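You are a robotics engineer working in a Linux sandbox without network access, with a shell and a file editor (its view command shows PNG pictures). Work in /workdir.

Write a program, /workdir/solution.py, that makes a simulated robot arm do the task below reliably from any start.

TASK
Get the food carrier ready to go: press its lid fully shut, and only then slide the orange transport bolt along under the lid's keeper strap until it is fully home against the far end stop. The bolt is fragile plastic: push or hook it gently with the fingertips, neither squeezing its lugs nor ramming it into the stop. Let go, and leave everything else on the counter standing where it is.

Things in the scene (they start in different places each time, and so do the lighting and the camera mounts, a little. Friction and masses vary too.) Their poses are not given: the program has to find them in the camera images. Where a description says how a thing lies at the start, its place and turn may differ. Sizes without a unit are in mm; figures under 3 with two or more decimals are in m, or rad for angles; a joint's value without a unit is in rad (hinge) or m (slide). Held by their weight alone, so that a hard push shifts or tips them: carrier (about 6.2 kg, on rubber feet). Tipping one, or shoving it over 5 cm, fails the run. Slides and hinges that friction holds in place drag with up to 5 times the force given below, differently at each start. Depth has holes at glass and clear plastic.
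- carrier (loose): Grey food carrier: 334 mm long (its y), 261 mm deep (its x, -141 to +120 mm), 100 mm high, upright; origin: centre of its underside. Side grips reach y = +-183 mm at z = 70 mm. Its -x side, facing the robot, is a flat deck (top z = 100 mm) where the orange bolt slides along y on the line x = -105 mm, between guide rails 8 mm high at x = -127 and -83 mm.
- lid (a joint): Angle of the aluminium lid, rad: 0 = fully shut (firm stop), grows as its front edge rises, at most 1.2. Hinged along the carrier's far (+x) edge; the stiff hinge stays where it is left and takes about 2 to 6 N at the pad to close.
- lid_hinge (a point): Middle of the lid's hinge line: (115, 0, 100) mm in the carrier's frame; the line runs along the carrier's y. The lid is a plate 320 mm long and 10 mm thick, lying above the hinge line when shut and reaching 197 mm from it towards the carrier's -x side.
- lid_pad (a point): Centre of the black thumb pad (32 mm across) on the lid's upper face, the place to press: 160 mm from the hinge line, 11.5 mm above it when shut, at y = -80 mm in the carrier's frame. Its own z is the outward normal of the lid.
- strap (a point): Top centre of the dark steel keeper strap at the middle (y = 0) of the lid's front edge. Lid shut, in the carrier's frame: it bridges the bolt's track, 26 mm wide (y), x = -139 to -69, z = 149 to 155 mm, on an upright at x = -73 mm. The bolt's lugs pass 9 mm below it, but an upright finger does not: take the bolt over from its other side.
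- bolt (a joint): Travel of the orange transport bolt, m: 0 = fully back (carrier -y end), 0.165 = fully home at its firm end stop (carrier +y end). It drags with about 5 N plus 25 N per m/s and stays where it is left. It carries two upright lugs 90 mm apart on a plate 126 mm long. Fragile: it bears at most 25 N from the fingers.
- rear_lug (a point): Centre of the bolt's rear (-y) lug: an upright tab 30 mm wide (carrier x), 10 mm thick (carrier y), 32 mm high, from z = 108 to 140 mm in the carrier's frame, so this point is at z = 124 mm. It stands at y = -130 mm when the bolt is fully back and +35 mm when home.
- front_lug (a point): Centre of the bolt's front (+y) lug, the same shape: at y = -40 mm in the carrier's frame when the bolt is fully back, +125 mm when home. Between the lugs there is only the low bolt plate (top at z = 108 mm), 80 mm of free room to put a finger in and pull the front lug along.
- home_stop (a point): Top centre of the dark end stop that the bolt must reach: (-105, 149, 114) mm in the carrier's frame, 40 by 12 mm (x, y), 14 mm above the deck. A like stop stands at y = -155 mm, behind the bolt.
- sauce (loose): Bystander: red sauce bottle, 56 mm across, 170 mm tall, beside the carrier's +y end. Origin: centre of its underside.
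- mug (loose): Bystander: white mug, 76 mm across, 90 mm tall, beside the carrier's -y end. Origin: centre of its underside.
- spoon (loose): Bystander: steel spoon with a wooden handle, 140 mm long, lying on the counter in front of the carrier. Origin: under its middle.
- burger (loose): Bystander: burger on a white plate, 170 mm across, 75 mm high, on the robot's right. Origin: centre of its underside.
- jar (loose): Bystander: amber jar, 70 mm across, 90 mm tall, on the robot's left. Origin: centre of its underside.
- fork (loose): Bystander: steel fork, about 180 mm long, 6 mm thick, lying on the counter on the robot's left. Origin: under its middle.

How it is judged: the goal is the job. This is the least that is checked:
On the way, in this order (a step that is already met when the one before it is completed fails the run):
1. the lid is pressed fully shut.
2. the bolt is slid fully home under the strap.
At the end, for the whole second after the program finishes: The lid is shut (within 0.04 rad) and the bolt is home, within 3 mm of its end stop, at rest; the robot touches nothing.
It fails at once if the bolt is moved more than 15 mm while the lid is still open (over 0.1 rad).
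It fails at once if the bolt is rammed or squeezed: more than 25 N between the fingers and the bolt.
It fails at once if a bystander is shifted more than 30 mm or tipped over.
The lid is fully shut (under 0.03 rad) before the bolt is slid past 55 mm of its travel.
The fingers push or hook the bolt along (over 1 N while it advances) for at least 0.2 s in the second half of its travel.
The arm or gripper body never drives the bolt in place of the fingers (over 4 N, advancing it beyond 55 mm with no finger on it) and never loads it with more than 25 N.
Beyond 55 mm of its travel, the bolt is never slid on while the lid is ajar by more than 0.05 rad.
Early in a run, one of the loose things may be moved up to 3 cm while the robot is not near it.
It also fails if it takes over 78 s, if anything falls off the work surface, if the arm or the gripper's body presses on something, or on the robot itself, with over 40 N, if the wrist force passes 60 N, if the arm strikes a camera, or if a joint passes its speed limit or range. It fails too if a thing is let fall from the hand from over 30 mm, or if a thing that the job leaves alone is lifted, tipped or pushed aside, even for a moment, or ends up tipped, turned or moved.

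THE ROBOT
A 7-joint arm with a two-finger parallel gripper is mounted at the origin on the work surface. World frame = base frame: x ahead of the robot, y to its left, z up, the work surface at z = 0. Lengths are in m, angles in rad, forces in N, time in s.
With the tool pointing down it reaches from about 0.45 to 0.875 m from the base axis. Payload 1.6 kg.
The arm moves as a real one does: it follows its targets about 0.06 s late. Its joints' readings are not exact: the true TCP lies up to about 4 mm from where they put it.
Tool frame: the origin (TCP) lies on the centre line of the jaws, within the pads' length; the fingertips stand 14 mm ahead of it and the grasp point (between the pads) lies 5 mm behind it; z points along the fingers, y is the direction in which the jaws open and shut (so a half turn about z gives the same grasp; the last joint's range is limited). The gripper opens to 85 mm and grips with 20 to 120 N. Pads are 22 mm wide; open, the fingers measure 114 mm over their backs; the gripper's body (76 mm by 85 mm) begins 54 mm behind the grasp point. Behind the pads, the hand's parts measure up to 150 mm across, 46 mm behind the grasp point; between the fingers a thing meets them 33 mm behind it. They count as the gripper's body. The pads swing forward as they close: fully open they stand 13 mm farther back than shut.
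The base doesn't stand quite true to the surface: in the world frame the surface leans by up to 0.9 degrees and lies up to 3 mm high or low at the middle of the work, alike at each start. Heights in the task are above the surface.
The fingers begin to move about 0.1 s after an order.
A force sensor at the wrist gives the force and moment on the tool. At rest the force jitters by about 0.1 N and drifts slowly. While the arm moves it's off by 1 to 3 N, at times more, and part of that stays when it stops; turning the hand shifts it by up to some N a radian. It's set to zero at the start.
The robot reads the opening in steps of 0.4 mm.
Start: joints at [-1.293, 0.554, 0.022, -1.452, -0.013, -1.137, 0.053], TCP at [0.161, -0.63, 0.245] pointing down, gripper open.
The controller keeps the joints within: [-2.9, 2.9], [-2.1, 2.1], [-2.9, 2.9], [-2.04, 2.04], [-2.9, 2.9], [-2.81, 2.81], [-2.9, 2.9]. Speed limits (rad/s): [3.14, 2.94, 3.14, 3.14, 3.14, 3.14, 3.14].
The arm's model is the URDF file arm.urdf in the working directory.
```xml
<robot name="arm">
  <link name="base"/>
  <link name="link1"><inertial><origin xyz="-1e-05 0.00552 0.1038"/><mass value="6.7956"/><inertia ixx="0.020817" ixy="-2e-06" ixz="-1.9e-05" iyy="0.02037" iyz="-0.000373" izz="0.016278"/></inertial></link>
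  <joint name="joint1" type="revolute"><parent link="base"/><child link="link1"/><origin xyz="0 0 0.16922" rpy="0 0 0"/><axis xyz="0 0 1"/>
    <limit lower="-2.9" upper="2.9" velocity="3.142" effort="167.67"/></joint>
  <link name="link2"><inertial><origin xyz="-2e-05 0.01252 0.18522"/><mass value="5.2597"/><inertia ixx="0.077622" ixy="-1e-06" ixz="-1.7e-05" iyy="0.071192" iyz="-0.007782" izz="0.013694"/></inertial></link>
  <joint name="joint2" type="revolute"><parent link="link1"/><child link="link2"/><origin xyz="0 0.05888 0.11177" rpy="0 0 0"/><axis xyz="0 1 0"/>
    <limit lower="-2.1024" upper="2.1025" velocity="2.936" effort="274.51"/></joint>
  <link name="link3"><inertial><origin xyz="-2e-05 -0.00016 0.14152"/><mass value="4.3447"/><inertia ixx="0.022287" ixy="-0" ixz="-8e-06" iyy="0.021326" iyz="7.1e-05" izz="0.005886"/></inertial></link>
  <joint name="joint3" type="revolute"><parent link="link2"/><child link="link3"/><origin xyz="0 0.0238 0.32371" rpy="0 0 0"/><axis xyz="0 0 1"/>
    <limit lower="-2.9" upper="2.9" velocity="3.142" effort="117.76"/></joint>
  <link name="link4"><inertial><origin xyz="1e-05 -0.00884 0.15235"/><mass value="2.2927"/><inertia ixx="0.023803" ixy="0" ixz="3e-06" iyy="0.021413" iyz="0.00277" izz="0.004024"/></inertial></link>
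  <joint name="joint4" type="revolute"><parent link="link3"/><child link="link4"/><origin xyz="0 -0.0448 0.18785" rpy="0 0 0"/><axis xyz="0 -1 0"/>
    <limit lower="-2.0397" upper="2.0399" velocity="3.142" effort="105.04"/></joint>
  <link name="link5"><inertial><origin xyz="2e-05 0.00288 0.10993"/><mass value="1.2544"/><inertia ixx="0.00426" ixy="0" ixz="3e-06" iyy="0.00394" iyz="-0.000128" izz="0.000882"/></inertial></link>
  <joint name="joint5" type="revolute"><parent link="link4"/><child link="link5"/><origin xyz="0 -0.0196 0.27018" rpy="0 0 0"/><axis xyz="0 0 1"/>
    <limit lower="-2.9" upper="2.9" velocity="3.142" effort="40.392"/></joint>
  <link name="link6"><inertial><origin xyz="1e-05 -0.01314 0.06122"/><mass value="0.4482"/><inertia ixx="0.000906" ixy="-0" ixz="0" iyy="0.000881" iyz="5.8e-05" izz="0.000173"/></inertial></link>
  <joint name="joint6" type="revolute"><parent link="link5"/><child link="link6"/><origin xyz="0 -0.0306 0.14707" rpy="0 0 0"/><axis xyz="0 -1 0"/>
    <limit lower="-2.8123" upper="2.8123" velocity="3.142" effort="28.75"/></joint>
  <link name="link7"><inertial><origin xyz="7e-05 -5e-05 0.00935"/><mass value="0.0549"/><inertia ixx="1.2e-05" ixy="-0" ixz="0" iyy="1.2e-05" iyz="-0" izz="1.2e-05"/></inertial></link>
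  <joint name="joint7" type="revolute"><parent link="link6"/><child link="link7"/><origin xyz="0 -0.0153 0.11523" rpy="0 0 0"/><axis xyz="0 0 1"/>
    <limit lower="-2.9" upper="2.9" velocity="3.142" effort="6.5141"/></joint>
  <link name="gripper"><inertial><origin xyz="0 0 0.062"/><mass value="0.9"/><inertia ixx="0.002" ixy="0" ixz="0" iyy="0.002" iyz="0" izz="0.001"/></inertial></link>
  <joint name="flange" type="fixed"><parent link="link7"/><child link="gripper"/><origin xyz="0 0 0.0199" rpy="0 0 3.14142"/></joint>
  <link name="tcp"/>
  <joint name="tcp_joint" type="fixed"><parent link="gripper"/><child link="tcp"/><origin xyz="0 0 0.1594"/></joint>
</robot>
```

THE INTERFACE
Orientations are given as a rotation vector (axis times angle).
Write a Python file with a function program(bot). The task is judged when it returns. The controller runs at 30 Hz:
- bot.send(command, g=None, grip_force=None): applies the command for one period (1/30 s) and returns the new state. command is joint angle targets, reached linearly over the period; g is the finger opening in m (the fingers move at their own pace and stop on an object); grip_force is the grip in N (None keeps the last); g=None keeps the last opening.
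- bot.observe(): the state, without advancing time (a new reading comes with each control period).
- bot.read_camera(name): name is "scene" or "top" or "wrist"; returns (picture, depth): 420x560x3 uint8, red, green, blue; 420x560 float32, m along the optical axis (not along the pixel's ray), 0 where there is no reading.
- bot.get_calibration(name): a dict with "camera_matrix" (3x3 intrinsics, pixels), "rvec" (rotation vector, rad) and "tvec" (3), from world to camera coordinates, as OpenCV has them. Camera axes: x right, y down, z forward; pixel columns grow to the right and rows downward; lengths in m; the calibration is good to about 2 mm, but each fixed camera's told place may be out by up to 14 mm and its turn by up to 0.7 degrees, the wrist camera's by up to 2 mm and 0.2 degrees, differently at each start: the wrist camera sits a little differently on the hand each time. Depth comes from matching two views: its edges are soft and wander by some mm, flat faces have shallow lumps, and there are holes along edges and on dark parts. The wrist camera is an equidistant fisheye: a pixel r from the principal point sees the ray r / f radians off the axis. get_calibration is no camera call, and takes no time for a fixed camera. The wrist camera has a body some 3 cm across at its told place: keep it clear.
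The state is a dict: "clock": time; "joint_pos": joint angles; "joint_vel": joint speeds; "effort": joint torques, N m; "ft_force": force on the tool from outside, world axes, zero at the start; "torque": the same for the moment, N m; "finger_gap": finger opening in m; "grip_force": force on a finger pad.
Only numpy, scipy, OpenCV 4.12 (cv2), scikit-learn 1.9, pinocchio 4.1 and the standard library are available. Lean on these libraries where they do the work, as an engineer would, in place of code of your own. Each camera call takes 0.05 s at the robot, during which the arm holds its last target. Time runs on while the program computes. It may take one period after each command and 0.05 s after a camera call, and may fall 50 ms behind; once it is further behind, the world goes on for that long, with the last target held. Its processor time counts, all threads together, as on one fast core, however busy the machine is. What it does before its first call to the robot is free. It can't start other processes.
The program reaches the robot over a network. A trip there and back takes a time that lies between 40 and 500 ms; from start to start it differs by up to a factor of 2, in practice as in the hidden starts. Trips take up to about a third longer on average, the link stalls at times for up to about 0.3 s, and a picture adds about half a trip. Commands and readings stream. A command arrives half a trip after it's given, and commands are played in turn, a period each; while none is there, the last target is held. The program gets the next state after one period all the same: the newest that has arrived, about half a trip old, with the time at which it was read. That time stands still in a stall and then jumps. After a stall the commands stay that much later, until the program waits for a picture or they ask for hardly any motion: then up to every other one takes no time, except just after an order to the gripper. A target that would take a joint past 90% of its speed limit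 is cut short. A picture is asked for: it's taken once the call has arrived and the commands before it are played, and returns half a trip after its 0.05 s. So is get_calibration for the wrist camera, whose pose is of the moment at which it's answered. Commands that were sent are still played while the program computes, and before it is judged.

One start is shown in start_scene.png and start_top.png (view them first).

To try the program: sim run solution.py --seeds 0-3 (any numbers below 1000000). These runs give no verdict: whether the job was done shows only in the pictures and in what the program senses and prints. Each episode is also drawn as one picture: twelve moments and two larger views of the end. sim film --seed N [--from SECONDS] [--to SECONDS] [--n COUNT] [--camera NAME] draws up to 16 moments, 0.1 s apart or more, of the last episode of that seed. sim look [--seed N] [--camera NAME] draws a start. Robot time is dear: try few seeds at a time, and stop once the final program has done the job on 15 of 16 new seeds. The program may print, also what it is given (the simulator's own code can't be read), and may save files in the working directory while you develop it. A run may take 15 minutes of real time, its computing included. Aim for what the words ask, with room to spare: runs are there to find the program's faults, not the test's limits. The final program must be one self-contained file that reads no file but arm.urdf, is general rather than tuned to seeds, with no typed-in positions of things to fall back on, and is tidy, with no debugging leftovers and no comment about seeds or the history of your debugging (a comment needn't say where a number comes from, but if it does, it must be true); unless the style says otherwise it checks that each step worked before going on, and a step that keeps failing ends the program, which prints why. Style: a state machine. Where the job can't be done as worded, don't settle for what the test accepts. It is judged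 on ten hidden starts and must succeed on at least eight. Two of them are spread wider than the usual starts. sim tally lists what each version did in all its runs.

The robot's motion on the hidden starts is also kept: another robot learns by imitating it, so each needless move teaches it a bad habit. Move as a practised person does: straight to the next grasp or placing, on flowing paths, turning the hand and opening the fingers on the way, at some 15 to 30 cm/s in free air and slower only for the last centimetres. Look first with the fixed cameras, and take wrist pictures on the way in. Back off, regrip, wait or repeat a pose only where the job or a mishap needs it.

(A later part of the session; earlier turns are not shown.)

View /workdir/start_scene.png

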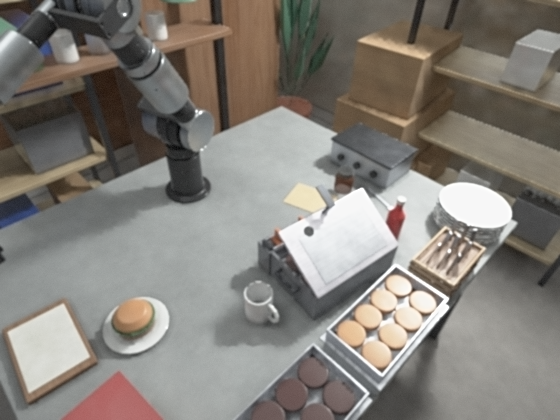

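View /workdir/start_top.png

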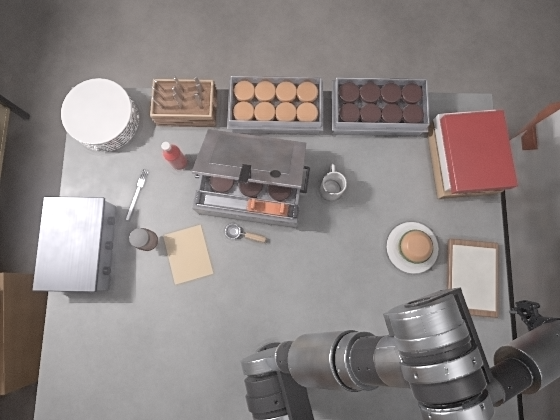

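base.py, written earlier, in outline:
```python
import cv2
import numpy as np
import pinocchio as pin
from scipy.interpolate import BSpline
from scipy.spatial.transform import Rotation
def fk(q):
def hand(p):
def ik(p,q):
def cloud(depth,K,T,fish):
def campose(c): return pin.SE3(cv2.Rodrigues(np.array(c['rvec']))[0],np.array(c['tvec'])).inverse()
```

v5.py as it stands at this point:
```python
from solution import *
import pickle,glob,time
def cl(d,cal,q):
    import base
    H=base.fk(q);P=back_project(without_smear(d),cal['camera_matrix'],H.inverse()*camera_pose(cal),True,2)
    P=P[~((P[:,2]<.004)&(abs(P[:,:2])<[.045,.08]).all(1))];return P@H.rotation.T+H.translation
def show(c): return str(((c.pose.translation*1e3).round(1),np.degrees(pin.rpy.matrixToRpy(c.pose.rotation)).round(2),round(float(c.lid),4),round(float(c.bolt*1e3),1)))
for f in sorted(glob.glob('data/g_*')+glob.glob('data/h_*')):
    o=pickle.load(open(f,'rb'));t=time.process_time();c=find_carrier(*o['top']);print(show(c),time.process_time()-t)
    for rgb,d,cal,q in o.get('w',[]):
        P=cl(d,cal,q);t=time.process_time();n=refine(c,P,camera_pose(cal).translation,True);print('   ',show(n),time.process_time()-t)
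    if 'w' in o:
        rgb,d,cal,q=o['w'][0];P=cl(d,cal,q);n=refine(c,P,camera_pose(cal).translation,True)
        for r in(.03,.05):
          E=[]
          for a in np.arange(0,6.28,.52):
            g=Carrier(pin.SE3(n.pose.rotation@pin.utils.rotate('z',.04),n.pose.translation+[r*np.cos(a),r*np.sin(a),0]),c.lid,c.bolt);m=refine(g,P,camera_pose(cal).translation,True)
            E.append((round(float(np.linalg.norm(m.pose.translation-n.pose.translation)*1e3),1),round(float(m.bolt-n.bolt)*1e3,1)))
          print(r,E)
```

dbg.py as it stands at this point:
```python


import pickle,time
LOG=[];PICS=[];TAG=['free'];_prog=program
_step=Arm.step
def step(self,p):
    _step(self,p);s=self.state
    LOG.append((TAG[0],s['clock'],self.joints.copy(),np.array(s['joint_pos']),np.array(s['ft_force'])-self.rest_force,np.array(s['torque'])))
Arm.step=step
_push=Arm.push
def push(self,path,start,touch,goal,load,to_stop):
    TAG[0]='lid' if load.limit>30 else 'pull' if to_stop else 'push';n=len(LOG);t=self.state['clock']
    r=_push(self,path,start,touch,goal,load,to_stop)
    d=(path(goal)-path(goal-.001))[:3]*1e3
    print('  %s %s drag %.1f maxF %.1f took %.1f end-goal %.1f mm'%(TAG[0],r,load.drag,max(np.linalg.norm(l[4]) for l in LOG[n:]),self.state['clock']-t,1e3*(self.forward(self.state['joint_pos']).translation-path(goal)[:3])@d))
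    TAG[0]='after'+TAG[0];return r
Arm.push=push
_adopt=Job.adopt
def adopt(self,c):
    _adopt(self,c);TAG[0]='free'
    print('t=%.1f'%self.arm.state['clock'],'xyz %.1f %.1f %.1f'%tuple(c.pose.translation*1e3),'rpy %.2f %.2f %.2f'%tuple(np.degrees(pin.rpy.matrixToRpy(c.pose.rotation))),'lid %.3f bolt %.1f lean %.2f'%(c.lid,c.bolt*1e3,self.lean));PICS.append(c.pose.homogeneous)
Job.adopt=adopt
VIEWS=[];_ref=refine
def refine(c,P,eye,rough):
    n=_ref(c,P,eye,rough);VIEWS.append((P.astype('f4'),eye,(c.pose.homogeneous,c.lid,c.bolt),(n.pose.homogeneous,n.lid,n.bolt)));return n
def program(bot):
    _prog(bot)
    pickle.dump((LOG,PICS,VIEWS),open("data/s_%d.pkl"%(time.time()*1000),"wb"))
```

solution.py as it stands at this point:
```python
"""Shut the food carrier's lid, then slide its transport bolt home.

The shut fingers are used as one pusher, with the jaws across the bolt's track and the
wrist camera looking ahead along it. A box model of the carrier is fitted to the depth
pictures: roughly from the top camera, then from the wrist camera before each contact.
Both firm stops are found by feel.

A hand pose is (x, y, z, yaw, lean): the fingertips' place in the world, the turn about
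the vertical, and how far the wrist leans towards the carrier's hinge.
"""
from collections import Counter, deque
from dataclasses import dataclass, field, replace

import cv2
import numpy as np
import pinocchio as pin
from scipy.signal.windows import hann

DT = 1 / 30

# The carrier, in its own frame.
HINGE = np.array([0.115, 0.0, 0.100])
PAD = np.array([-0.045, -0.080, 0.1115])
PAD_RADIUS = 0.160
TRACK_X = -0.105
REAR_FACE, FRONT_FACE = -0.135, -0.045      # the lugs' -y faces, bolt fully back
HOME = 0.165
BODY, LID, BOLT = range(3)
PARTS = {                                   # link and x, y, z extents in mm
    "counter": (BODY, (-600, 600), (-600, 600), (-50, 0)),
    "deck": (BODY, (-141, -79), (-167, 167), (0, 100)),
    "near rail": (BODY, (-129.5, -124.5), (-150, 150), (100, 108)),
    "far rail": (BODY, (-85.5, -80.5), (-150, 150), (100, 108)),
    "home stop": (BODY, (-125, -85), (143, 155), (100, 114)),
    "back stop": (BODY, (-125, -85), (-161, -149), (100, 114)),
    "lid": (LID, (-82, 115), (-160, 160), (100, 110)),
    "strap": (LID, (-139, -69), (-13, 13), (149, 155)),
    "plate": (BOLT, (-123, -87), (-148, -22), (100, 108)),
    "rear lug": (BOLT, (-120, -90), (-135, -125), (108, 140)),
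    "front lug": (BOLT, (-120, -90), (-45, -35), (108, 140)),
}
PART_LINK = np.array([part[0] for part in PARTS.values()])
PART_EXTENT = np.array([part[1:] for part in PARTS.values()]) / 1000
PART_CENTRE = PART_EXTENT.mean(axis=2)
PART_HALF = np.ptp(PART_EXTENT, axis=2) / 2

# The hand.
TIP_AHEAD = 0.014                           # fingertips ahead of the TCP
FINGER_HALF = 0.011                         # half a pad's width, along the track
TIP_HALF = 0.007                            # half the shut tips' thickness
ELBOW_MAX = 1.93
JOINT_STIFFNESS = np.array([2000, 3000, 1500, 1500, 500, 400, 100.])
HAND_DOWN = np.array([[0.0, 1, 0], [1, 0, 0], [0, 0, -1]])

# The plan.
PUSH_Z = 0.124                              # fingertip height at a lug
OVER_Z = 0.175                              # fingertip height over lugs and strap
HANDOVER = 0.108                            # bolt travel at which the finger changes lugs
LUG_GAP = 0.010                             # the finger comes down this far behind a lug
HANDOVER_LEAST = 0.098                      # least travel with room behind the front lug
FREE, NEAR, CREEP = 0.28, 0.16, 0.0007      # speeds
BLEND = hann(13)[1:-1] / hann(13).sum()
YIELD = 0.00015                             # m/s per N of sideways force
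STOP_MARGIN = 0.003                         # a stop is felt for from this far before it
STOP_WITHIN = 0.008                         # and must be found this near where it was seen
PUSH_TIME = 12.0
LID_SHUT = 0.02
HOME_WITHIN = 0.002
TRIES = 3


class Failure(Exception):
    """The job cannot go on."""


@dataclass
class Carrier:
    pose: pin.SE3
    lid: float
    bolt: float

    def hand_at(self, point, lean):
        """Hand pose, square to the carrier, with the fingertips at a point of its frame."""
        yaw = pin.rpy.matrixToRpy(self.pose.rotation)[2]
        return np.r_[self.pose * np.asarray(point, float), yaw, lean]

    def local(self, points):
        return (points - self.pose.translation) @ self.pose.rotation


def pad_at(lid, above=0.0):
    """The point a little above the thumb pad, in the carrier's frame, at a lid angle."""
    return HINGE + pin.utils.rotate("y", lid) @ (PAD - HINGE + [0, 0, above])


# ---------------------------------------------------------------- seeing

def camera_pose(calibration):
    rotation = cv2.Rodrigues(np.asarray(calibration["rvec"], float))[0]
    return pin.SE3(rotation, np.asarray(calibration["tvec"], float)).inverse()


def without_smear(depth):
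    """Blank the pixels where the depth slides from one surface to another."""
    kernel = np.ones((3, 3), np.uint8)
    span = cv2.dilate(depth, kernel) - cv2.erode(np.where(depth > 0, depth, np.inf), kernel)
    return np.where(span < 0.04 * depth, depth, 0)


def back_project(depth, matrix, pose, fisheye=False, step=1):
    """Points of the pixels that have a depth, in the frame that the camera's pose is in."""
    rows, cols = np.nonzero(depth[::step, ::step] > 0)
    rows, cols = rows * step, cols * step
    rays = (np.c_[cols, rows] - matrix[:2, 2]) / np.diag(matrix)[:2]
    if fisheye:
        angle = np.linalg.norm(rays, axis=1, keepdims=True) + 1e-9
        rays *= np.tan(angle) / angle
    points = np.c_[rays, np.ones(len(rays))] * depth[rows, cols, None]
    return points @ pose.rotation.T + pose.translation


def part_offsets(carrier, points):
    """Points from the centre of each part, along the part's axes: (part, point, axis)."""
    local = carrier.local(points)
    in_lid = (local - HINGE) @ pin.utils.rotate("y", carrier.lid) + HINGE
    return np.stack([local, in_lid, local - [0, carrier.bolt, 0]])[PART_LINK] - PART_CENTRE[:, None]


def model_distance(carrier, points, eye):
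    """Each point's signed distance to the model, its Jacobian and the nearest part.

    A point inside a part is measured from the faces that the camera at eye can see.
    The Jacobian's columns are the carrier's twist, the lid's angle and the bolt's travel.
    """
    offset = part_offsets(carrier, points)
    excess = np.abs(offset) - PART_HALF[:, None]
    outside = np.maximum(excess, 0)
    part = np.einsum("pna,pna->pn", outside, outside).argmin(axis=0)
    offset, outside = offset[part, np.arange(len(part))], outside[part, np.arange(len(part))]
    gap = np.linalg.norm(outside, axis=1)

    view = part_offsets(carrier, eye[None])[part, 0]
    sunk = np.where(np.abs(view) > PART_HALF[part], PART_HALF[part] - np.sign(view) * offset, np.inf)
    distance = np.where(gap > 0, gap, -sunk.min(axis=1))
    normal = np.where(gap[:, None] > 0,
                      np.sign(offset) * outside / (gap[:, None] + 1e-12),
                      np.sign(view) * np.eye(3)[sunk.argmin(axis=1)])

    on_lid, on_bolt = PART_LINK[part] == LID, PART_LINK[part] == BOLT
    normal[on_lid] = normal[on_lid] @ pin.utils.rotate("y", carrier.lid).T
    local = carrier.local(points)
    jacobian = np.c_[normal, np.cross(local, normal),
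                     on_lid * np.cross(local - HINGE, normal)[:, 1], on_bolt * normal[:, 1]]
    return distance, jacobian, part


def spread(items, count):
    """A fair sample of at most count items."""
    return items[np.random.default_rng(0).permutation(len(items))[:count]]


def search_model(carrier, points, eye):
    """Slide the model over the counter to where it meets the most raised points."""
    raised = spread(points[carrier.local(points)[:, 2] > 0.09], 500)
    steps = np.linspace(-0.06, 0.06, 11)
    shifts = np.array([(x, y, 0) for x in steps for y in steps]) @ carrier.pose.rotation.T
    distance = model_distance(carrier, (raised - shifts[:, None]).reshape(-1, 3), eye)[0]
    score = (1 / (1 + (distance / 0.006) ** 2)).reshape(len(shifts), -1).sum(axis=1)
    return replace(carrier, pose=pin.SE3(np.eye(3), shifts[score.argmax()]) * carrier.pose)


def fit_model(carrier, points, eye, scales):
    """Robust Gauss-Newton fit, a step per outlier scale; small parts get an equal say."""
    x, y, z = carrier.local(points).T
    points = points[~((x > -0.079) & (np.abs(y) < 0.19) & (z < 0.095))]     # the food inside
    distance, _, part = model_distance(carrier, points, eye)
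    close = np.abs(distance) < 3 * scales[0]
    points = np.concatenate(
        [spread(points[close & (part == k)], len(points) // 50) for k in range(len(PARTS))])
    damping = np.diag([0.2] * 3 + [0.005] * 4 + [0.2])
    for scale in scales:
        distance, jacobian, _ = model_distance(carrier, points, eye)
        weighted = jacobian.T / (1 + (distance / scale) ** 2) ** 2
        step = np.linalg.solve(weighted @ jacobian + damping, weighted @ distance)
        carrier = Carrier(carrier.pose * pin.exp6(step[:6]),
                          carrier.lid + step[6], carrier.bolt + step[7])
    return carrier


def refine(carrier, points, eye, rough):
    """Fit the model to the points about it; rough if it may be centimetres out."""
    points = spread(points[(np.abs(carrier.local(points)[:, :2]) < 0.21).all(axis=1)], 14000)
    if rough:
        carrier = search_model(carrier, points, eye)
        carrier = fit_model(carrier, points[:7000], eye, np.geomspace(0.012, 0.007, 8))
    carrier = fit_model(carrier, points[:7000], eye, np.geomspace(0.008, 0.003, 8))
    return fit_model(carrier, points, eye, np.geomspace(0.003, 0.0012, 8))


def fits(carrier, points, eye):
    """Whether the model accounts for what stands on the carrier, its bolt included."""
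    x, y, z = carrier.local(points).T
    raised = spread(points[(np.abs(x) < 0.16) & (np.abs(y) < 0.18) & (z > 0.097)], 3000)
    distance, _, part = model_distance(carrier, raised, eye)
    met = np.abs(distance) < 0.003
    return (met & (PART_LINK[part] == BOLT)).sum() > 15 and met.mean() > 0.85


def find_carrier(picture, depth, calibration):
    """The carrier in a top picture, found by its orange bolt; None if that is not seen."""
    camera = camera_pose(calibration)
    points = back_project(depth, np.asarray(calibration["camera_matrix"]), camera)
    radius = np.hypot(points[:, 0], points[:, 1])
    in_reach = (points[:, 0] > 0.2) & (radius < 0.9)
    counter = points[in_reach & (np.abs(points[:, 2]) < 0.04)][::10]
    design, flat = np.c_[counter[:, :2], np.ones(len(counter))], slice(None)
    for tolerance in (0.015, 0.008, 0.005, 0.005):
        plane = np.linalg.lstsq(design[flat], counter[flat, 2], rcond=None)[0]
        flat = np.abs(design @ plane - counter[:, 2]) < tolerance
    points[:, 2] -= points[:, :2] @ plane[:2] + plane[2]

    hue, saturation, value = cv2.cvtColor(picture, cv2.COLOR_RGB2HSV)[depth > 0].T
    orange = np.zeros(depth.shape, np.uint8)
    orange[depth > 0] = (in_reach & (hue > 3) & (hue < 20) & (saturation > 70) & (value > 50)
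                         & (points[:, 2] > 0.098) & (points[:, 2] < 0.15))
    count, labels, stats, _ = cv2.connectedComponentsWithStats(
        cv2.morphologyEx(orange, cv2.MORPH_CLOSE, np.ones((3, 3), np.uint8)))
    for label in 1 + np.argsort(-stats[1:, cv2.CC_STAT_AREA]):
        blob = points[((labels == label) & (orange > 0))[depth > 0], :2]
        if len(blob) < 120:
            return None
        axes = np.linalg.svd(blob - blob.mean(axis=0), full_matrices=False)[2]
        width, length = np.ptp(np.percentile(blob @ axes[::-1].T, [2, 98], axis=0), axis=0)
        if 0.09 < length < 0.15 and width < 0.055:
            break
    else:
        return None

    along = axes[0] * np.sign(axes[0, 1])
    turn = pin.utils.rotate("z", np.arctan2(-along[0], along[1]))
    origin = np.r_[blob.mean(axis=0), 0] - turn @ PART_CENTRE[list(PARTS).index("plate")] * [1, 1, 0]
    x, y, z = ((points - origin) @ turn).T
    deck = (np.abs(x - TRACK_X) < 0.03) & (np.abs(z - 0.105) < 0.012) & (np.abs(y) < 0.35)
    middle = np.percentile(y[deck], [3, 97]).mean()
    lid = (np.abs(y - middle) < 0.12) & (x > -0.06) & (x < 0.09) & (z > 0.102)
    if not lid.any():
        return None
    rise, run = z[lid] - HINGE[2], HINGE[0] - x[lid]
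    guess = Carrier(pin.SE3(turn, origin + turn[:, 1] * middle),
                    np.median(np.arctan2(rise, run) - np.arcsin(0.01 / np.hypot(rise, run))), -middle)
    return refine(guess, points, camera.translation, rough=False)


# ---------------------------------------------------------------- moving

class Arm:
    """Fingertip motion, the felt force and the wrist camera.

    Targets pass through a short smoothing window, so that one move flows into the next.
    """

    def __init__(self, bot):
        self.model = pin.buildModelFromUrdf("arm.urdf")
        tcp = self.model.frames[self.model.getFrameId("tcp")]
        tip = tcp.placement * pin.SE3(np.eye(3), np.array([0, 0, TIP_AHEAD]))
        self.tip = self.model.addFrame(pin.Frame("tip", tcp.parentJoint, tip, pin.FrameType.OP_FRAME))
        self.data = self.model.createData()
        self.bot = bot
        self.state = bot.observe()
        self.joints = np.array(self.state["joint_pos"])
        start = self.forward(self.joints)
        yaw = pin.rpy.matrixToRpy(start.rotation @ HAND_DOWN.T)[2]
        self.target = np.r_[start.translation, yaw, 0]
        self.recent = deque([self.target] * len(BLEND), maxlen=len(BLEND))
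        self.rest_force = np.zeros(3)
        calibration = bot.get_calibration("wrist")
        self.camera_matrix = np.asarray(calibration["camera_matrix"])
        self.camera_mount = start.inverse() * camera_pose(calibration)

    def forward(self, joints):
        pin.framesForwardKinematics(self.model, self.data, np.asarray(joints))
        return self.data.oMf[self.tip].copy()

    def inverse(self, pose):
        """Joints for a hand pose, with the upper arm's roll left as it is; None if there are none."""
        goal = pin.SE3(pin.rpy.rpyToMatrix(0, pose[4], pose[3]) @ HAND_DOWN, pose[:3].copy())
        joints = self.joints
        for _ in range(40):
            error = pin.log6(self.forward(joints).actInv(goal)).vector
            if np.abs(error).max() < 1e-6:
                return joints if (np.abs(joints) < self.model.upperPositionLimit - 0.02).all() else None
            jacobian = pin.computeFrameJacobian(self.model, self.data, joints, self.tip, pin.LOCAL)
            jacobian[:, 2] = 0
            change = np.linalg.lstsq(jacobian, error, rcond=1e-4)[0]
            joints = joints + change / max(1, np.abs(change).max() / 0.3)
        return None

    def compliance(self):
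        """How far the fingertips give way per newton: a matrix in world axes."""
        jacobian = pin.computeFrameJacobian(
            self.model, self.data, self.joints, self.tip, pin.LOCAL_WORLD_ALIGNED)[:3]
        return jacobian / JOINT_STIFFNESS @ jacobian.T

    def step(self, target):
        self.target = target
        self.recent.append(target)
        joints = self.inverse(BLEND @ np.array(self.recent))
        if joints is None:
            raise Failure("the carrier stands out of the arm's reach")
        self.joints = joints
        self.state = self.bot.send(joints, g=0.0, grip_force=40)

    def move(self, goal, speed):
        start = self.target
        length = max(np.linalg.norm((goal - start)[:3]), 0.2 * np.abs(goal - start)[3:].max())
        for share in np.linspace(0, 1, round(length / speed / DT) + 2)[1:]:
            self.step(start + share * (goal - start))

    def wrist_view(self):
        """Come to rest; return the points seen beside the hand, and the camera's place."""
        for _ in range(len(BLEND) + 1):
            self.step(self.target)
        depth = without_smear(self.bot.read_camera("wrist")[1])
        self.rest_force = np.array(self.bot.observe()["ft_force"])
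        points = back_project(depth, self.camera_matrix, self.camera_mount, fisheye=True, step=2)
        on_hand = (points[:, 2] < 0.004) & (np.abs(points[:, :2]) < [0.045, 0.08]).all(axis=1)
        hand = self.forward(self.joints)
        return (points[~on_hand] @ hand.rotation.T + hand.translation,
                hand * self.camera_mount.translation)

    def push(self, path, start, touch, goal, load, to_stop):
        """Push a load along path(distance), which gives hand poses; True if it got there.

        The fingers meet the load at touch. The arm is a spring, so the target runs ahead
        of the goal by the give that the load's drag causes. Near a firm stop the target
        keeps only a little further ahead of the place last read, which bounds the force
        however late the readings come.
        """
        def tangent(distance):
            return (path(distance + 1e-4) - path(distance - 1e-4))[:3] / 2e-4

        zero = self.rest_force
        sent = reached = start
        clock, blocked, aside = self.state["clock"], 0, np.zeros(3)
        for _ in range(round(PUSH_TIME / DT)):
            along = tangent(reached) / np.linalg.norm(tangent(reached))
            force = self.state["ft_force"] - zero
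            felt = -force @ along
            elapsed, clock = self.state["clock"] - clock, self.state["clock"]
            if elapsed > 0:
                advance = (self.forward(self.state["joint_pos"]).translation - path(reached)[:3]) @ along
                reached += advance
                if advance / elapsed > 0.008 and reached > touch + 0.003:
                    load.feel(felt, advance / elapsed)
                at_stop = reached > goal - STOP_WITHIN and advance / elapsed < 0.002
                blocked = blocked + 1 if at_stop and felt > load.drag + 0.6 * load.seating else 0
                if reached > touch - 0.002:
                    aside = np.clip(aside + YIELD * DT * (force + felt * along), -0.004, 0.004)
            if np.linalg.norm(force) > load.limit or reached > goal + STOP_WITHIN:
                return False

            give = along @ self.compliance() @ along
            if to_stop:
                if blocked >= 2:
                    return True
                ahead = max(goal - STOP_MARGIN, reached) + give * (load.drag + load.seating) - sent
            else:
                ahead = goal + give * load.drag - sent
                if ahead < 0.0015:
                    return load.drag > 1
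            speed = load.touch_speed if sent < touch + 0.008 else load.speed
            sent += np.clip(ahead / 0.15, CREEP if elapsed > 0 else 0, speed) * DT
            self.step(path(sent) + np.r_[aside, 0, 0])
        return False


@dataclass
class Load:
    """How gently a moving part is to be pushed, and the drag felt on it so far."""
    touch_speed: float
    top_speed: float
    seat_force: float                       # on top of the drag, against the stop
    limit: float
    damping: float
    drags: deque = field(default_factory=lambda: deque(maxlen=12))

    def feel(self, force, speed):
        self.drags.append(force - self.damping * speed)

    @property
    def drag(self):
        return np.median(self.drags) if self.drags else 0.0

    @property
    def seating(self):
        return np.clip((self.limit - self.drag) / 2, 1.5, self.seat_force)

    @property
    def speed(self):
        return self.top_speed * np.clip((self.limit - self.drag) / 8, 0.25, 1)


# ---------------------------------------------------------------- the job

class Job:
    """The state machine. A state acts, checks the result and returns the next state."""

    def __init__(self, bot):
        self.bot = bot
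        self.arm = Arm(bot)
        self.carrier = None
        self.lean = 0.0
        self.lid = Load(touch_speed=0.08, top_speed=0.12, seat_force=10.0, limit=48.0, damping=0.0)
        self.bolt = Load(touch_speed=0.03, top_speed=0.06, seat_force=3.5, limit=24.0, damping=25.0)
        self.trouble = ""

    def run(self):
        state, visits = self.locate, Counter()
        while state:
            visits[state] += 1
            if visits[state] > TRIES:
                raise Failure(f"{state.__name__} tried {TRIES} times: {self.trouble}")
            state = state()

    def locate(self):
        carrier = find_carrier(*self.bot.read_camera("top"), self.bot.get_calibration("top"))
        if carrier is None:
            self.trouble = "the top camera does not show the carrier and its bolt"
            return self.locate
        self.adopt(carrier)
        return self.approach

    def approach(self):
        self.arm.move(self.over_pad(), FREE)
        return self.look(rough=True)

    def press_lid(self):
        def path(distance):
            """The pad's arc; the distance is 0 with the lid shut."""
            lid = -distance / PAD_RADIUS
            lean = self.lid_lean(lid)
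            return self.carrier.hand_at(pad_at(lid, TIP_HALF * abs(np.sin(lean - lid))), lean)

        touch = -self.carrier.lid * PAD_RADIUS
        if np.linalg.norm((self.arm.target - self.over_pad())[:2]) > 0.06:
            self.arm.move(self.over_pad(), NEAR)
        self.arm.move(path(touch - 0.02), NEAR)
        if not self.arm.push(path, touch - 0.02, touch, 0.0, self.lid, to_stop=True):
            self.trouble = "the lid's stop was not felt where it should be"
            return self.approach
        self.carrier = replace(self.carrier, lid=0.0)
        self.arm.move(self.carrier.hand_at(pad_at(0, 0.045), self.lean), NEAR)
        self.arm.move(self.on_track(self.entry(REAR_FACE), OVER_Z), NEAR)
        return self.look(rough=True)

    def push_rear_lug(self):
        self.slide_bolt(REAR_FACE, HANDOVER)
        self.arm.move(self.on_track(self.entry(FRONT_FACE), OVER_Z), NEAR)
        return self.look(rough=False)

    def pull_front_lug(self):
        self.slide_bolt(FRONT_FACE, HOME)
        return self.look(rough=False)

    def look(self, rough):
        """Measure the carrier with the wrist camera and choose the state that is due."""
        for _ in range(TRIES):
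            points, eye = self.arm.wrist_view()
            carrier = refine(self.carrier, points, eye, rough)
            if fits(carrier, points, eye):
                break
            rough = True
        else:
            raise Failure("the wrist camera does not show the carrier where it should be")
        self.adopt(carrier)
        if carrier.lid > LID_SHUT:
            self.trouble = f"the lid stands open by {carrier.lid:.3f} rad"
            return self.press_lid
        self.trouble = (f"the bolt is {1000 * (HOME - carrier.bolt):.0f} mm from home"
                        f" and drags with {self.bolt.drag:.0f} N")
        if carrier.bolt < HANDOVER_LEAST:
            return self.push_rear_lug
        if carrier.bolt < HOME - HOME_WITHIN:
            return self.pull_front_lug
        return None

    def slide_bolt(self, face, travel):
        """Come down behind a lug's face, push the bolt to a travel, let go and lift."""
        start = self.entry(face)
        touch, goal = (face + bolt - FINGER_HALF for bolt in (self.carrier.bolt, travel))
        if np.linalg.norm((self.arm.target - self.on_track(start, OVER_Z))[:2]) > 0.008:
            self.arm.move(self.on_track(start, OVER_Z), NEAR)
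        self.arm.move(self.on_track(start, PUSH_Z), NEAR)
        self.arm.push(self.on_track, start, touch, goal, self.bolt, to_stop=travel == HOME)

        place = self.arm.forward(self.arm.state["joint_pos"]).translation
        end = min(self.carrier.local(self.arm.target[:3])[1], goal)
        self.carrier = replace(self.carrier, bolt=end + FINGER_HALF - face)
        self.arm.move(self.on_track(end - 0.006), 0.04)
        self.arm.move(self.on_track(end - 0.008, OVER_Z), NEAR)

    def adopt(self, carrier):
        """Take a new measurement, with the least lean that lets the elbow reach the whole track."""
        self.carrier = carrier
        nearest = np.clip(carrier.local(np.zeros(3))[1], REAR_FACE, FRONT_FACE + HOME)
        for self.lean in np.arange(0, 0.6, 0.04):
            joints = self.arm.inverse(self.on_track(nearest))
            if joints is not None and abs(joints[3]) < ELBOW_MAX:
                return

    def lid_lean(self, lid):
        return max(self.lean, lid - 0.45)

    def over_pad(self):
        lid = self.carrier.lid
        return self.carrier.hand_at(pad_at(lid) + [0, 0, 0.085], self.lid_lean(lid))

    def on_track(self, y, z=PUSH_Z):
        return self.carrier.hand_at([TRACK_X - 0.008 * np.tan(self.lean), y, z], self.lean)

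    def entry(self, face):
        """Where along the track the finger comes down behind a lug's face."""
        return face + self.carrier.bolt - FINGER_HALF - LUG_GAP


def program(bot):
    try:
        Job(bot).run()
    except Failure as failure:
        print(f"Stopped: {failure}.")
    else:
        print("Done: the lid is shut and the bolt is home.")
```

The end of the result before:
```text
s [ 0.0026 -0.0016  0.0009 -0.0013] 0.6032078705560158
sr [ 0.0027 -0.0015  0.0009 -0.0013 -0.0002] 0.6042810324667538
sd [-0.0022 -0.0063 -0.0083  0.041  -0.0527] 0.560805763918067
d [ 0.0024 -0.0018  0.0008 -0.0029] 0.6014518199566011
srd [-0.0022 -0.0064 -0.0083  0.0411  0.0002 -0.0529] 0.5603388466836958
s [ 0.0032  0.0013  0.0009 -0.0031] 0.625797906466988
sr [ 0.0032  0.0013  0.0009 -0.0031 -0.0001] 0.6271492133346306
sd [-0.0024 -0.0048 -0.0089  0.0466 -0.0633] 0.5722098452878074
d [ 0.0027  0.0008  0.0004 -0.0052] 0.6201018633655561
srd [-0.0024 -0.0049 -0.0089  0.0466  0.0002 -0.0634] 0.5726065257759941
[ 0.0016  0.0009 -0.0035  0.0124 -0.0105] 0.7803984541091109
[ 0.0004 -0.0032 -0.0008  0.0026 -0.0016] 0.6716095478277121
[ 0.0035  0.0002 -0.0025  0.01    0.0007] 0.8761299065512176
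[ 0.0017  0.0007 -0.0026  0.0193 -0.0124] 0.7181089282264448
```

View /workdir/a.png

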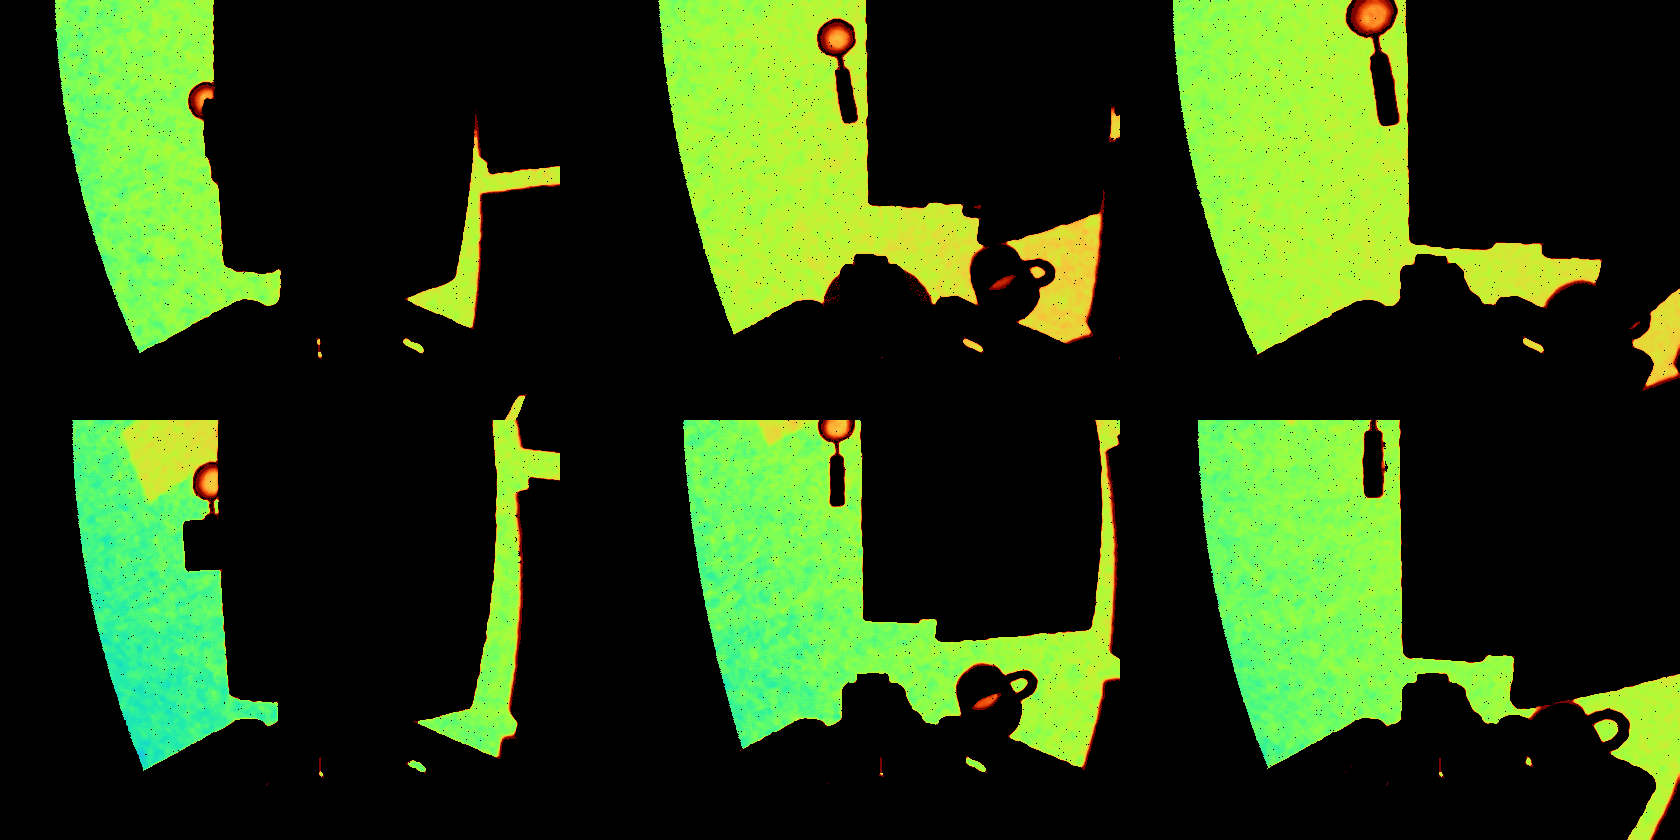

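```bash
cd /workdir; python3 - <<'E'
s=open('solution.py').read()
a=s.index('def camera_pose');b=s.index('# ---------------------------------------------------------------- moving')
s=s[:a]+'''@dataclass
class View:
    """Points seen from eye, in the world frame, and which of them are orange."""
    points: np.ndarray
    orange: np.ndarray
    eye: np.ndarray

    def __getitem__(self, which):
        return View(self.points[which], self.orange[which], self.eye)

    def stretched(self, share):
        return View(self.points + share * (self.points - self.eye), self.orange, self.eye)


def camera_pose(calibration):
    rotation = cv2.Rodrigues(np.asarray(calibration["rvec"], float))[0]
    return pin.SE3(rotation, np.asarray(calibration["tvec"], float)).inverse()


def without_smear(depth):
    """Blank the pixels where the depth slides from one surface to another."""
    kernel = np.ones((3, 3), np.uint8)
    span = cv2.dilate(depth, kernel) - cv2.erode(np.where(depth > 0, depth, np.inf), kernel)
    return np.where(span < 0.04 * depth, depth, 0)


def back_project(picture, depth, matrix, pose, fisheye):
    """A view of up to 70000 of the pixels that have a depth, in random order."""
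    pixels = np.random.default_rng(0).permutation(np.flatnonzero(depth > 0))[:70000]
    rows, cols = np.unravel_index(pixels, depth.shape)
    rays = (np.c_[cols, rows] - matrix[:2, 2]) / np.diag(matrix)[:2]
    if fisheye:
        angle = np.linalg.norm(rays, axis=1, keepdims=True) + 1e-9
        rays *= np.tan(angle) / angle
    points = np.c_[rays, np.ones(len(rays))] * depth[rows, cols, None]
    hue, saturation, value = cv2.cvtColor(picture, cv2.COLOR_RGB2HSV)[rows, cols].T
    orange = (hue > 2) & (hue < 22) & (saturation > 70) & (value > 40)
    return View(points @ pose.rotation.T + pose.translation, orange, pose.translation.copy())


def part_offsets(carrier, points):
    """Points from the centre of each part, along the part's axes: (part, point, axis)."""
    local = carrier.local(points)
    in_lid = (local - HINGE) @ pin.utils.rotate("y", carrier.lid) + HINGE
    return np.stack([local, in_lid, local - [0, carrier.bolt, 0]])[PART_LINK] - PART_CENTRE[:, None]


def model_distance(carrier, view):
    """Each point's signed distance to the model, the normal there, and the part.

    Orange points go to the bolt and all others to the rest. A point inside a part is
    measured from the faces that the camera can see.
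    """
    offset = part_offsets(carrier, view.points)
    outside = np.maximum(np.abs(offset) - PART_HALF[:, None], 0)
    wrong_colour = (PART_LINK == BOLT)[:, None] != view.orange
    part = (np.einsum("pna,pna->pn", outside, outside) + wrong_colour).argmin(axis=0)
    offset, outside = offset[part, np.arange(len(part))], outside[part, np.arange(len(part))]
    gap = np.linalg.norm(outside, axis=1)

    eye = part_offsets(carrier, view.eye[None])[part, 0]
    sunk = np.where(np.abs(eye) > PART_HALF[part], PART_HALF[part] - np.sign(eye) * offset, np.inf)
    normal = np.where(gap[:, None] > 0,
                      np.sign(offset) * outside / (gap[:, None] + 1e-12),
                      np.sign(eye) * np.eye(3)[sunk.argmin(axis=1)])
    on_lid = PART_LINK[part] == LID
    normal[on_lid] = normal[on_lid] @ pin.utils.rotate("y", carrier.lid).T
    return np.where(gap > 0, gap, -sunk.min(axis=1)), normal, part


def search_model(carrier, view):
    """Slide the model over the counter to where it meets the most raised points."""
    raised = view[carrier.local(view.points)[:, 2] > 0.09][:500]
    steps = np.linspace(-0.06, 0.06, 11)
    shifts = np.array([(x, y, 0) for x in steps for y in steps]) @ carrier.pose.rotation.T
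    shifted = View((raised.points - shifts[:, None]).reshape(-1, 3),
                   np.tile(raised.orange, len(shifts)), view.eye)
    score = 1 / (1 + (model_distance(carrier, shifted)[0] / 0.006) ** 2)
    best = shifts[score.reshape(len(shifts), -1).sum(axis=1).argmax()]
    return replace(carrier, pose=pin.SE3(np.eye(3), best) * carrier.pose)


def fit_model(carrier, view, widest):
    """Robust Gauss-Newton fit of the pose, lid, bolt and the depth's scale.

    The outlier scale narrows from widest. Small parts get as much say as large ones.
    """
    x, y, z = carrier.local(view.points).T
    food = (x > -0.079) & (np.abs(y) < 0.19) & (z < 0.095)
    view = view[(np.hypot(x, y) < 0.3) & ~food][:14000]
    damping = np.diag([0.2] * 3 + [0.005] * 4 + [0.2, 0.02])
    for scales in np.geomspace(widest, 0.0012, 24).reshape(3, -1):
        distance, _, part = model_distance(carrier, view)
        close = np.abs(distance) < 3 * scales[0]
        chosen = np.concatenate([np.flatnonzero(close & (part == k))[:250] for k in range(len(PARTS))])
        sample, stretch = view[chosen], 0.0
        for scale in scales:
            seen = sample.stretched(stretch)
            distance, normal, part = model_distance(carrier, seen)
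            local = carrier.local(seen.points)
            jacobian = np.c_[normal, np.cross(local, normal),
                             (PART_LINK[part] == LID) * np.cross(local - HINGE, normal)[:, 1],
                             (PART_LINK[part] == BOLT) * normal[:, 1],
                             (normal * (carrier.local(view.eye) - local)).sum(axis=1)]
            weighted = jacobian.T / (1 + (distance / scale) ** 2) ** 2
            step = np.linalg.solve(weighted @ jacobian + damping, weighted @ distance)
            carrier = Carrier(carrier.pose * pin.exp6(step[:6]),
                              carrier.lid + step[6], carrier.bolt + step[7])
            stretch += step[8]
        view = view.stretched(stretch)
    return carrier, agreement(carrier, view)


def agreement(carrier, view):
    """The share of the points on the carrier that the model meets, for the worse of the two colours."""
    x, y, z = carrier.local(view.points).T
    raised = view[(np.abs(x) < 0.15) & (np.abs(y) < 0.18) & (z > 0.097)]
    met = np.abs(model_distance(carrier, raised)[0]) < 0.003
    return min(met[colour].sum() / (colour.sum() + 5) for colour in (raised.orange, ~raised.orange))


def find_carrier(picture, depth, calibration):
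    """The carrier in a top picture, found by its orange bolt; None if that is not seen."""
    view = back_project(picture, depth, np.asarray(calibration["camera_matrix"]),
                        camera_pose(calibration), fisheye=False)
    view = view[(view.points[:, 0] > 0.2) & (np.linalg.norm(view.points[:, :2], axis=1) < 0.9)]
    points = view.points
    counter = points[np.abs(points[:, 2]) < 0.04][:5000]
    design, flat = np.c_[counter[:, :2], np.ones(len(counter))], slice(None)
    for tolerance in (0.015, 0.008, 0.005, 0.005):
        plane = np.linalg.lstsq(design[flat], counter[flat, 2], rcond=None)[0]
        flat = np.abs(design @ plane - counter[:, 2]) < tolerance
    points[:, 2] -= points[:, :2] @ plane[:2] + plane[2]

    orange = points[view.orange & (points[:, 2] > 0.099) & (points[:, 2] < 0.15), :2]
    labels = DBSCAN(eps=0.014, min_samples=6).fit_predict(orange) if len(orange) else []
    for label, count in Counter(labels).most_common():
        if label < 0 or count < 60:
            continue
        blob = orange[labels == label]
        axes = np.linalg.svd(blob - blob.mean(axis=0), full_matrices=False)[2]
        length, width = np.ptp(np.percentile(blob @ axes.T, [2, 98], axis=0), axis=0)
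        if 0.09 < length < 0.15 and width < 0.055:
            break
    else:
        return None

    along = axes[0] * np.sign(axes[0, 1])
    turn = pin.utils.rotate("z", np.arctan2(-along[0], along[1]))
    origin = np.r_[blob.mean(axis=0), 0] - turn @ [TRACK_X, PLATE_MIDDLE, 0]
    x, y, z = ((points - origin) @ turn).T
    deck = (np.abs(x - TRACK_X) < 0.03) & (np.abs(z - 0.105) < 0.012) & (np.abs(y) < 0.35)
    middle = np.percentile(y[deck], [3, 97]).mean()
    lid = (np.abs(y - middle) < 0.12) & (x > -0.06) & (x < 0.09) & (z > 0.102)
    if not lid.any():
        return None
    rise, run = z[lid] - HINGE[2], HINGE[0] - x[lid]
    angle = np.median(np.arctan2(rise, run) - np.arctan2(0.01, np.hypot(rise, run)))
    guess = Carrier(pin.SE3(turn, origin + turn[:, 1] * middle), angle, -middle)
    carrier, share = fit_model(guess, view, 0.01)
    return carrier if share > 0.4 else None


'''+s[b:]
s=s.replace("from scipy.signal.windows import hann\n","from scipy.signal.windows import hann\nfrom sklearn.cluster import DBSCAN\n")
s=s.replace("HOME = 0.165\n","PLATE_MIDDLE = -0.085\nHOME = 0.165\n")
s=s.replace('''    "near rail"''','''    "track": (BODY, (-120, -90), (-149, 143), (100, 101)),
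    "near rail"''')
s=s.replace('''    "strap":''','''    "panel": (LID, (-42, 95), (-122, 122), (100, 111)),
    "strap":''')
a=s.index('    def wrist_view');b=s.index('    def push(')
s=s[:a]+'''    def wrist_view(self):
        """Come to rest and return what the wrist camera sees beside the hand."""
        for _ in range(len(BLEND) + 1):
            self.step(self.target)
        picture, depth = self.bot.read_camera("wrist")
        self.state = self.bot.observe()
        self.rest_force = np.array(self.state["ft_force"])
        hand = self.forward(self.joints)
        view = back_project(picture, without_smear(depth), self.camera_matrix,
                            hand * self.camera_mount, fisheye=True)
        x, y, z = ((view.points - hand.translation) @ hand.rotation).T
        return view[(z > 0.004) | (np.abs(x) > 0.045) | (np.abs(y) > 0.08)]

'''+s[b:]
s=s.replace("""            points, eye = self.arm.wrist_view()
            carrier = refine(self.carrier, points, eye, rough)
            if fits(carrier, points, eye):
                break
""","""            view = self.arm.wrist_view()
            guess = search_model(self.carrier, view) if rough else self.carrier
            carrier, share = fit_model(guess, view, 0.012 if rough else 0.008)
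            if share > 0.7:
                break
""")
s=s.replace("""                    aside = np.clip(aside + YIELD * DT * (force + felt * along), -0.004, 0.004)
""","""                    nudge = np.clip(aside + YIELD * DT * (force + felt * along), -0.004, 0.004) - aside
                    aside += nudge
                    self.recent[:, :3] += nudge
""").replace("YIELD = 0.00015","YIELD = 0.00028")
s=s.replace("self.recent = deque([self.target] * len(BLEND), maxlen=len(BLEND))","self.recent = np.tile(self.target, (len(BLEND), 1))").replace("self.recent.append(target)","self.recent = np.vstack([self.recent[1:], target])").replace("BLEND @ np.array(self.recent)","BLEND @ self.recent")
s=s.replace("np.array([2000, 3000, 1500, 1500, 500, 400, 100.])","np.array([2400, 2400, 1900, 1500, 550, 500, 100])")
s=s.replace("""        self.arm.move(self.on_track(start, PUSH_Z), NEAR)
""","""        self.arm.move(self.on_track(start, PUSH_Z + 0.008), NEAR)
        self.arm.move(self.on_track(start, PUSH_Z), 0.05)
""")
s=s.replace("""        place = self.arm.forward(self.arm.state["joint_pos"]).translation
""","")
open('solution.py','w').write(s)
s=open('dbg.py').read()
a=s.index("VIEWS=[]");b=s.index("def program")
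s=s[:a]+'''VIEWS=[];_ref=fit_model
def fit_model(c,v,w):
    n,sh=_ref(c,v,w);print('      share %.2f'%sh);VIEWS.append((v.points,v.orange,v.eye,(c.pose.homogeneous,c.lid,c.bolt),(n.pose.homogeneous,n.lid,n.bolt),RAW[-1]));return n,sh
RAW=[];_bp=back_project
def back_project(*a,**k):
    RAW.append((a[0],a[1],a[2],a[3].homogeneous));return _bp(*a,**k)
'''+s[b:].replace('data/s_','data/t_')
open('dbg.py','w').write(s)
E
sed -i 's#data/s_#data/t_#' pl.py
cat > v5.py <<'E'
from solution import *
import solution
import pickle,glob,time
def show(c): return 'xyz %.1f %.1f %.1f'%tuple(c.pose.translation*1e3)+' rpy %.2f %.2f %.2f'%tuple(np.degrees(pin.rpy.matrixToRpy(c.pose.rotation)))+' lid %.3f bolt %.1f'%(c.lid,c.bolt*1e3)
_a=solution.agreement
def ag(c,v):
    r=_a(c,v);print('%.2f'%r,end=' ');return r
solution.agreement=ag
for f in sorted(glob.glob('data/g_*')+glob.glob('data/h_*')):
    o=pickle.load(open(f,'rb'));t=time.process_time();c=find_carrier(*o['top']);print(c and show(c),time.process_time()-t)
    for rgb,d,cal,q in o.get('w',[]):
        import base;H=base.fk(q);t=time.process_time()
        v=back_project(rgb,without_smear(d),cal['camera_matrix'],camera_pose(cal),True);x,y,z=((v.points-H.translation)@H.rotation).T;v=v[(z>.004)|(abs(x)>.045)|(abs(y)>.08)]
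        n,s=fit_model(search_model(c,v),v,.012);print('    ',show(n),time.process_time()-t)
E
OMP_NUM_THREADS=1 OPENBLAS_NUM_THREADS=1 python3 v5.py
```

```text
0.80 xyz 581.0 -24.7 13.5 rpy -0.05 0.27 8.80 lid 0.461 bolt 13.0 0.070795253
0.73 xyz 573.2 -17.8 14.8 rpy 0.11 0.23 -7.08 lid 0.580 bolt 19.3 0.05802822499999993
0.78 xyz 561.6 -27.6 11.8 rpy 0.05 0.40 2.47 lid 0.661 bolt 27.9 0.0647064369999999
0.75 xyz 570.5 -131.7 17.6 rpy 0.07 0.60 2.59 lid 0.380 bolt 18.0 0.06971126300000008
0.76 xyz 534.9 46.2 10.9 rpy -0.03 0.46 0.85 lid 0.731 bolt 17.3 0.07034395699999996
0.71 xyz 606.8 -66.7 21.1 rpy -0.08 0.59 -10.65 lid 0.579 bolt 11.5 0.06501588800000002
0.72 xyz 576.1 113.2 9.7 rpy 0.10 0.49 -7.25 lid 0.364 bolt 14.2 0.06338223900000006
0.77 xyz 577.1 70.7 10.1 rpy 0.17 0.29 -25.11 lid 0.462 bolt 23.1 0.06257587200000003
0.63 xyz 607.7 -63.3 19.8 rpy -0.02 0.65 -10.28 lid 0.581 bolt 7.4 0.05924707200000001
0.95      xyz 623.3 -65.9 1.7 rpy 0.07 -0.26 -9.14 lid 0.592 bolt 11.2 0.18953623499999983
0.95      xyz 622.3 -64.9 2.2 rpy 0.02 -0.27 -9.12 lid 0.594 bolt 10.9 0.14873809799999993
0.99      xyz 621.2 -65.3 1.2 rpy -0.06 -0.10 -9.03 lid 0.594 bolt 11.0 0.15588444099999998
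0.78 xyz 575.2 114.5 13.9 rpy -0.03 0.27 -7.44 lid 0.364 bolt 11.8 0.06889198499999982
0.97      xyz 580.7 117.7 1.2 rpy 0.25 -0.33 -6.33 lid 0.372 bolt 11.5 0.15158617099999994
0.94      xyz 580.2 118.5 3.0 rpy 0.18 -0.36 -6.31 lid 0.372 bolt 11.5 0.143908669
0.98      xyz 580.2 117.2 2.3 rpy 0.13 -0.29 -6.51 lid 0.372 bolt 11.4 0.153214368
```

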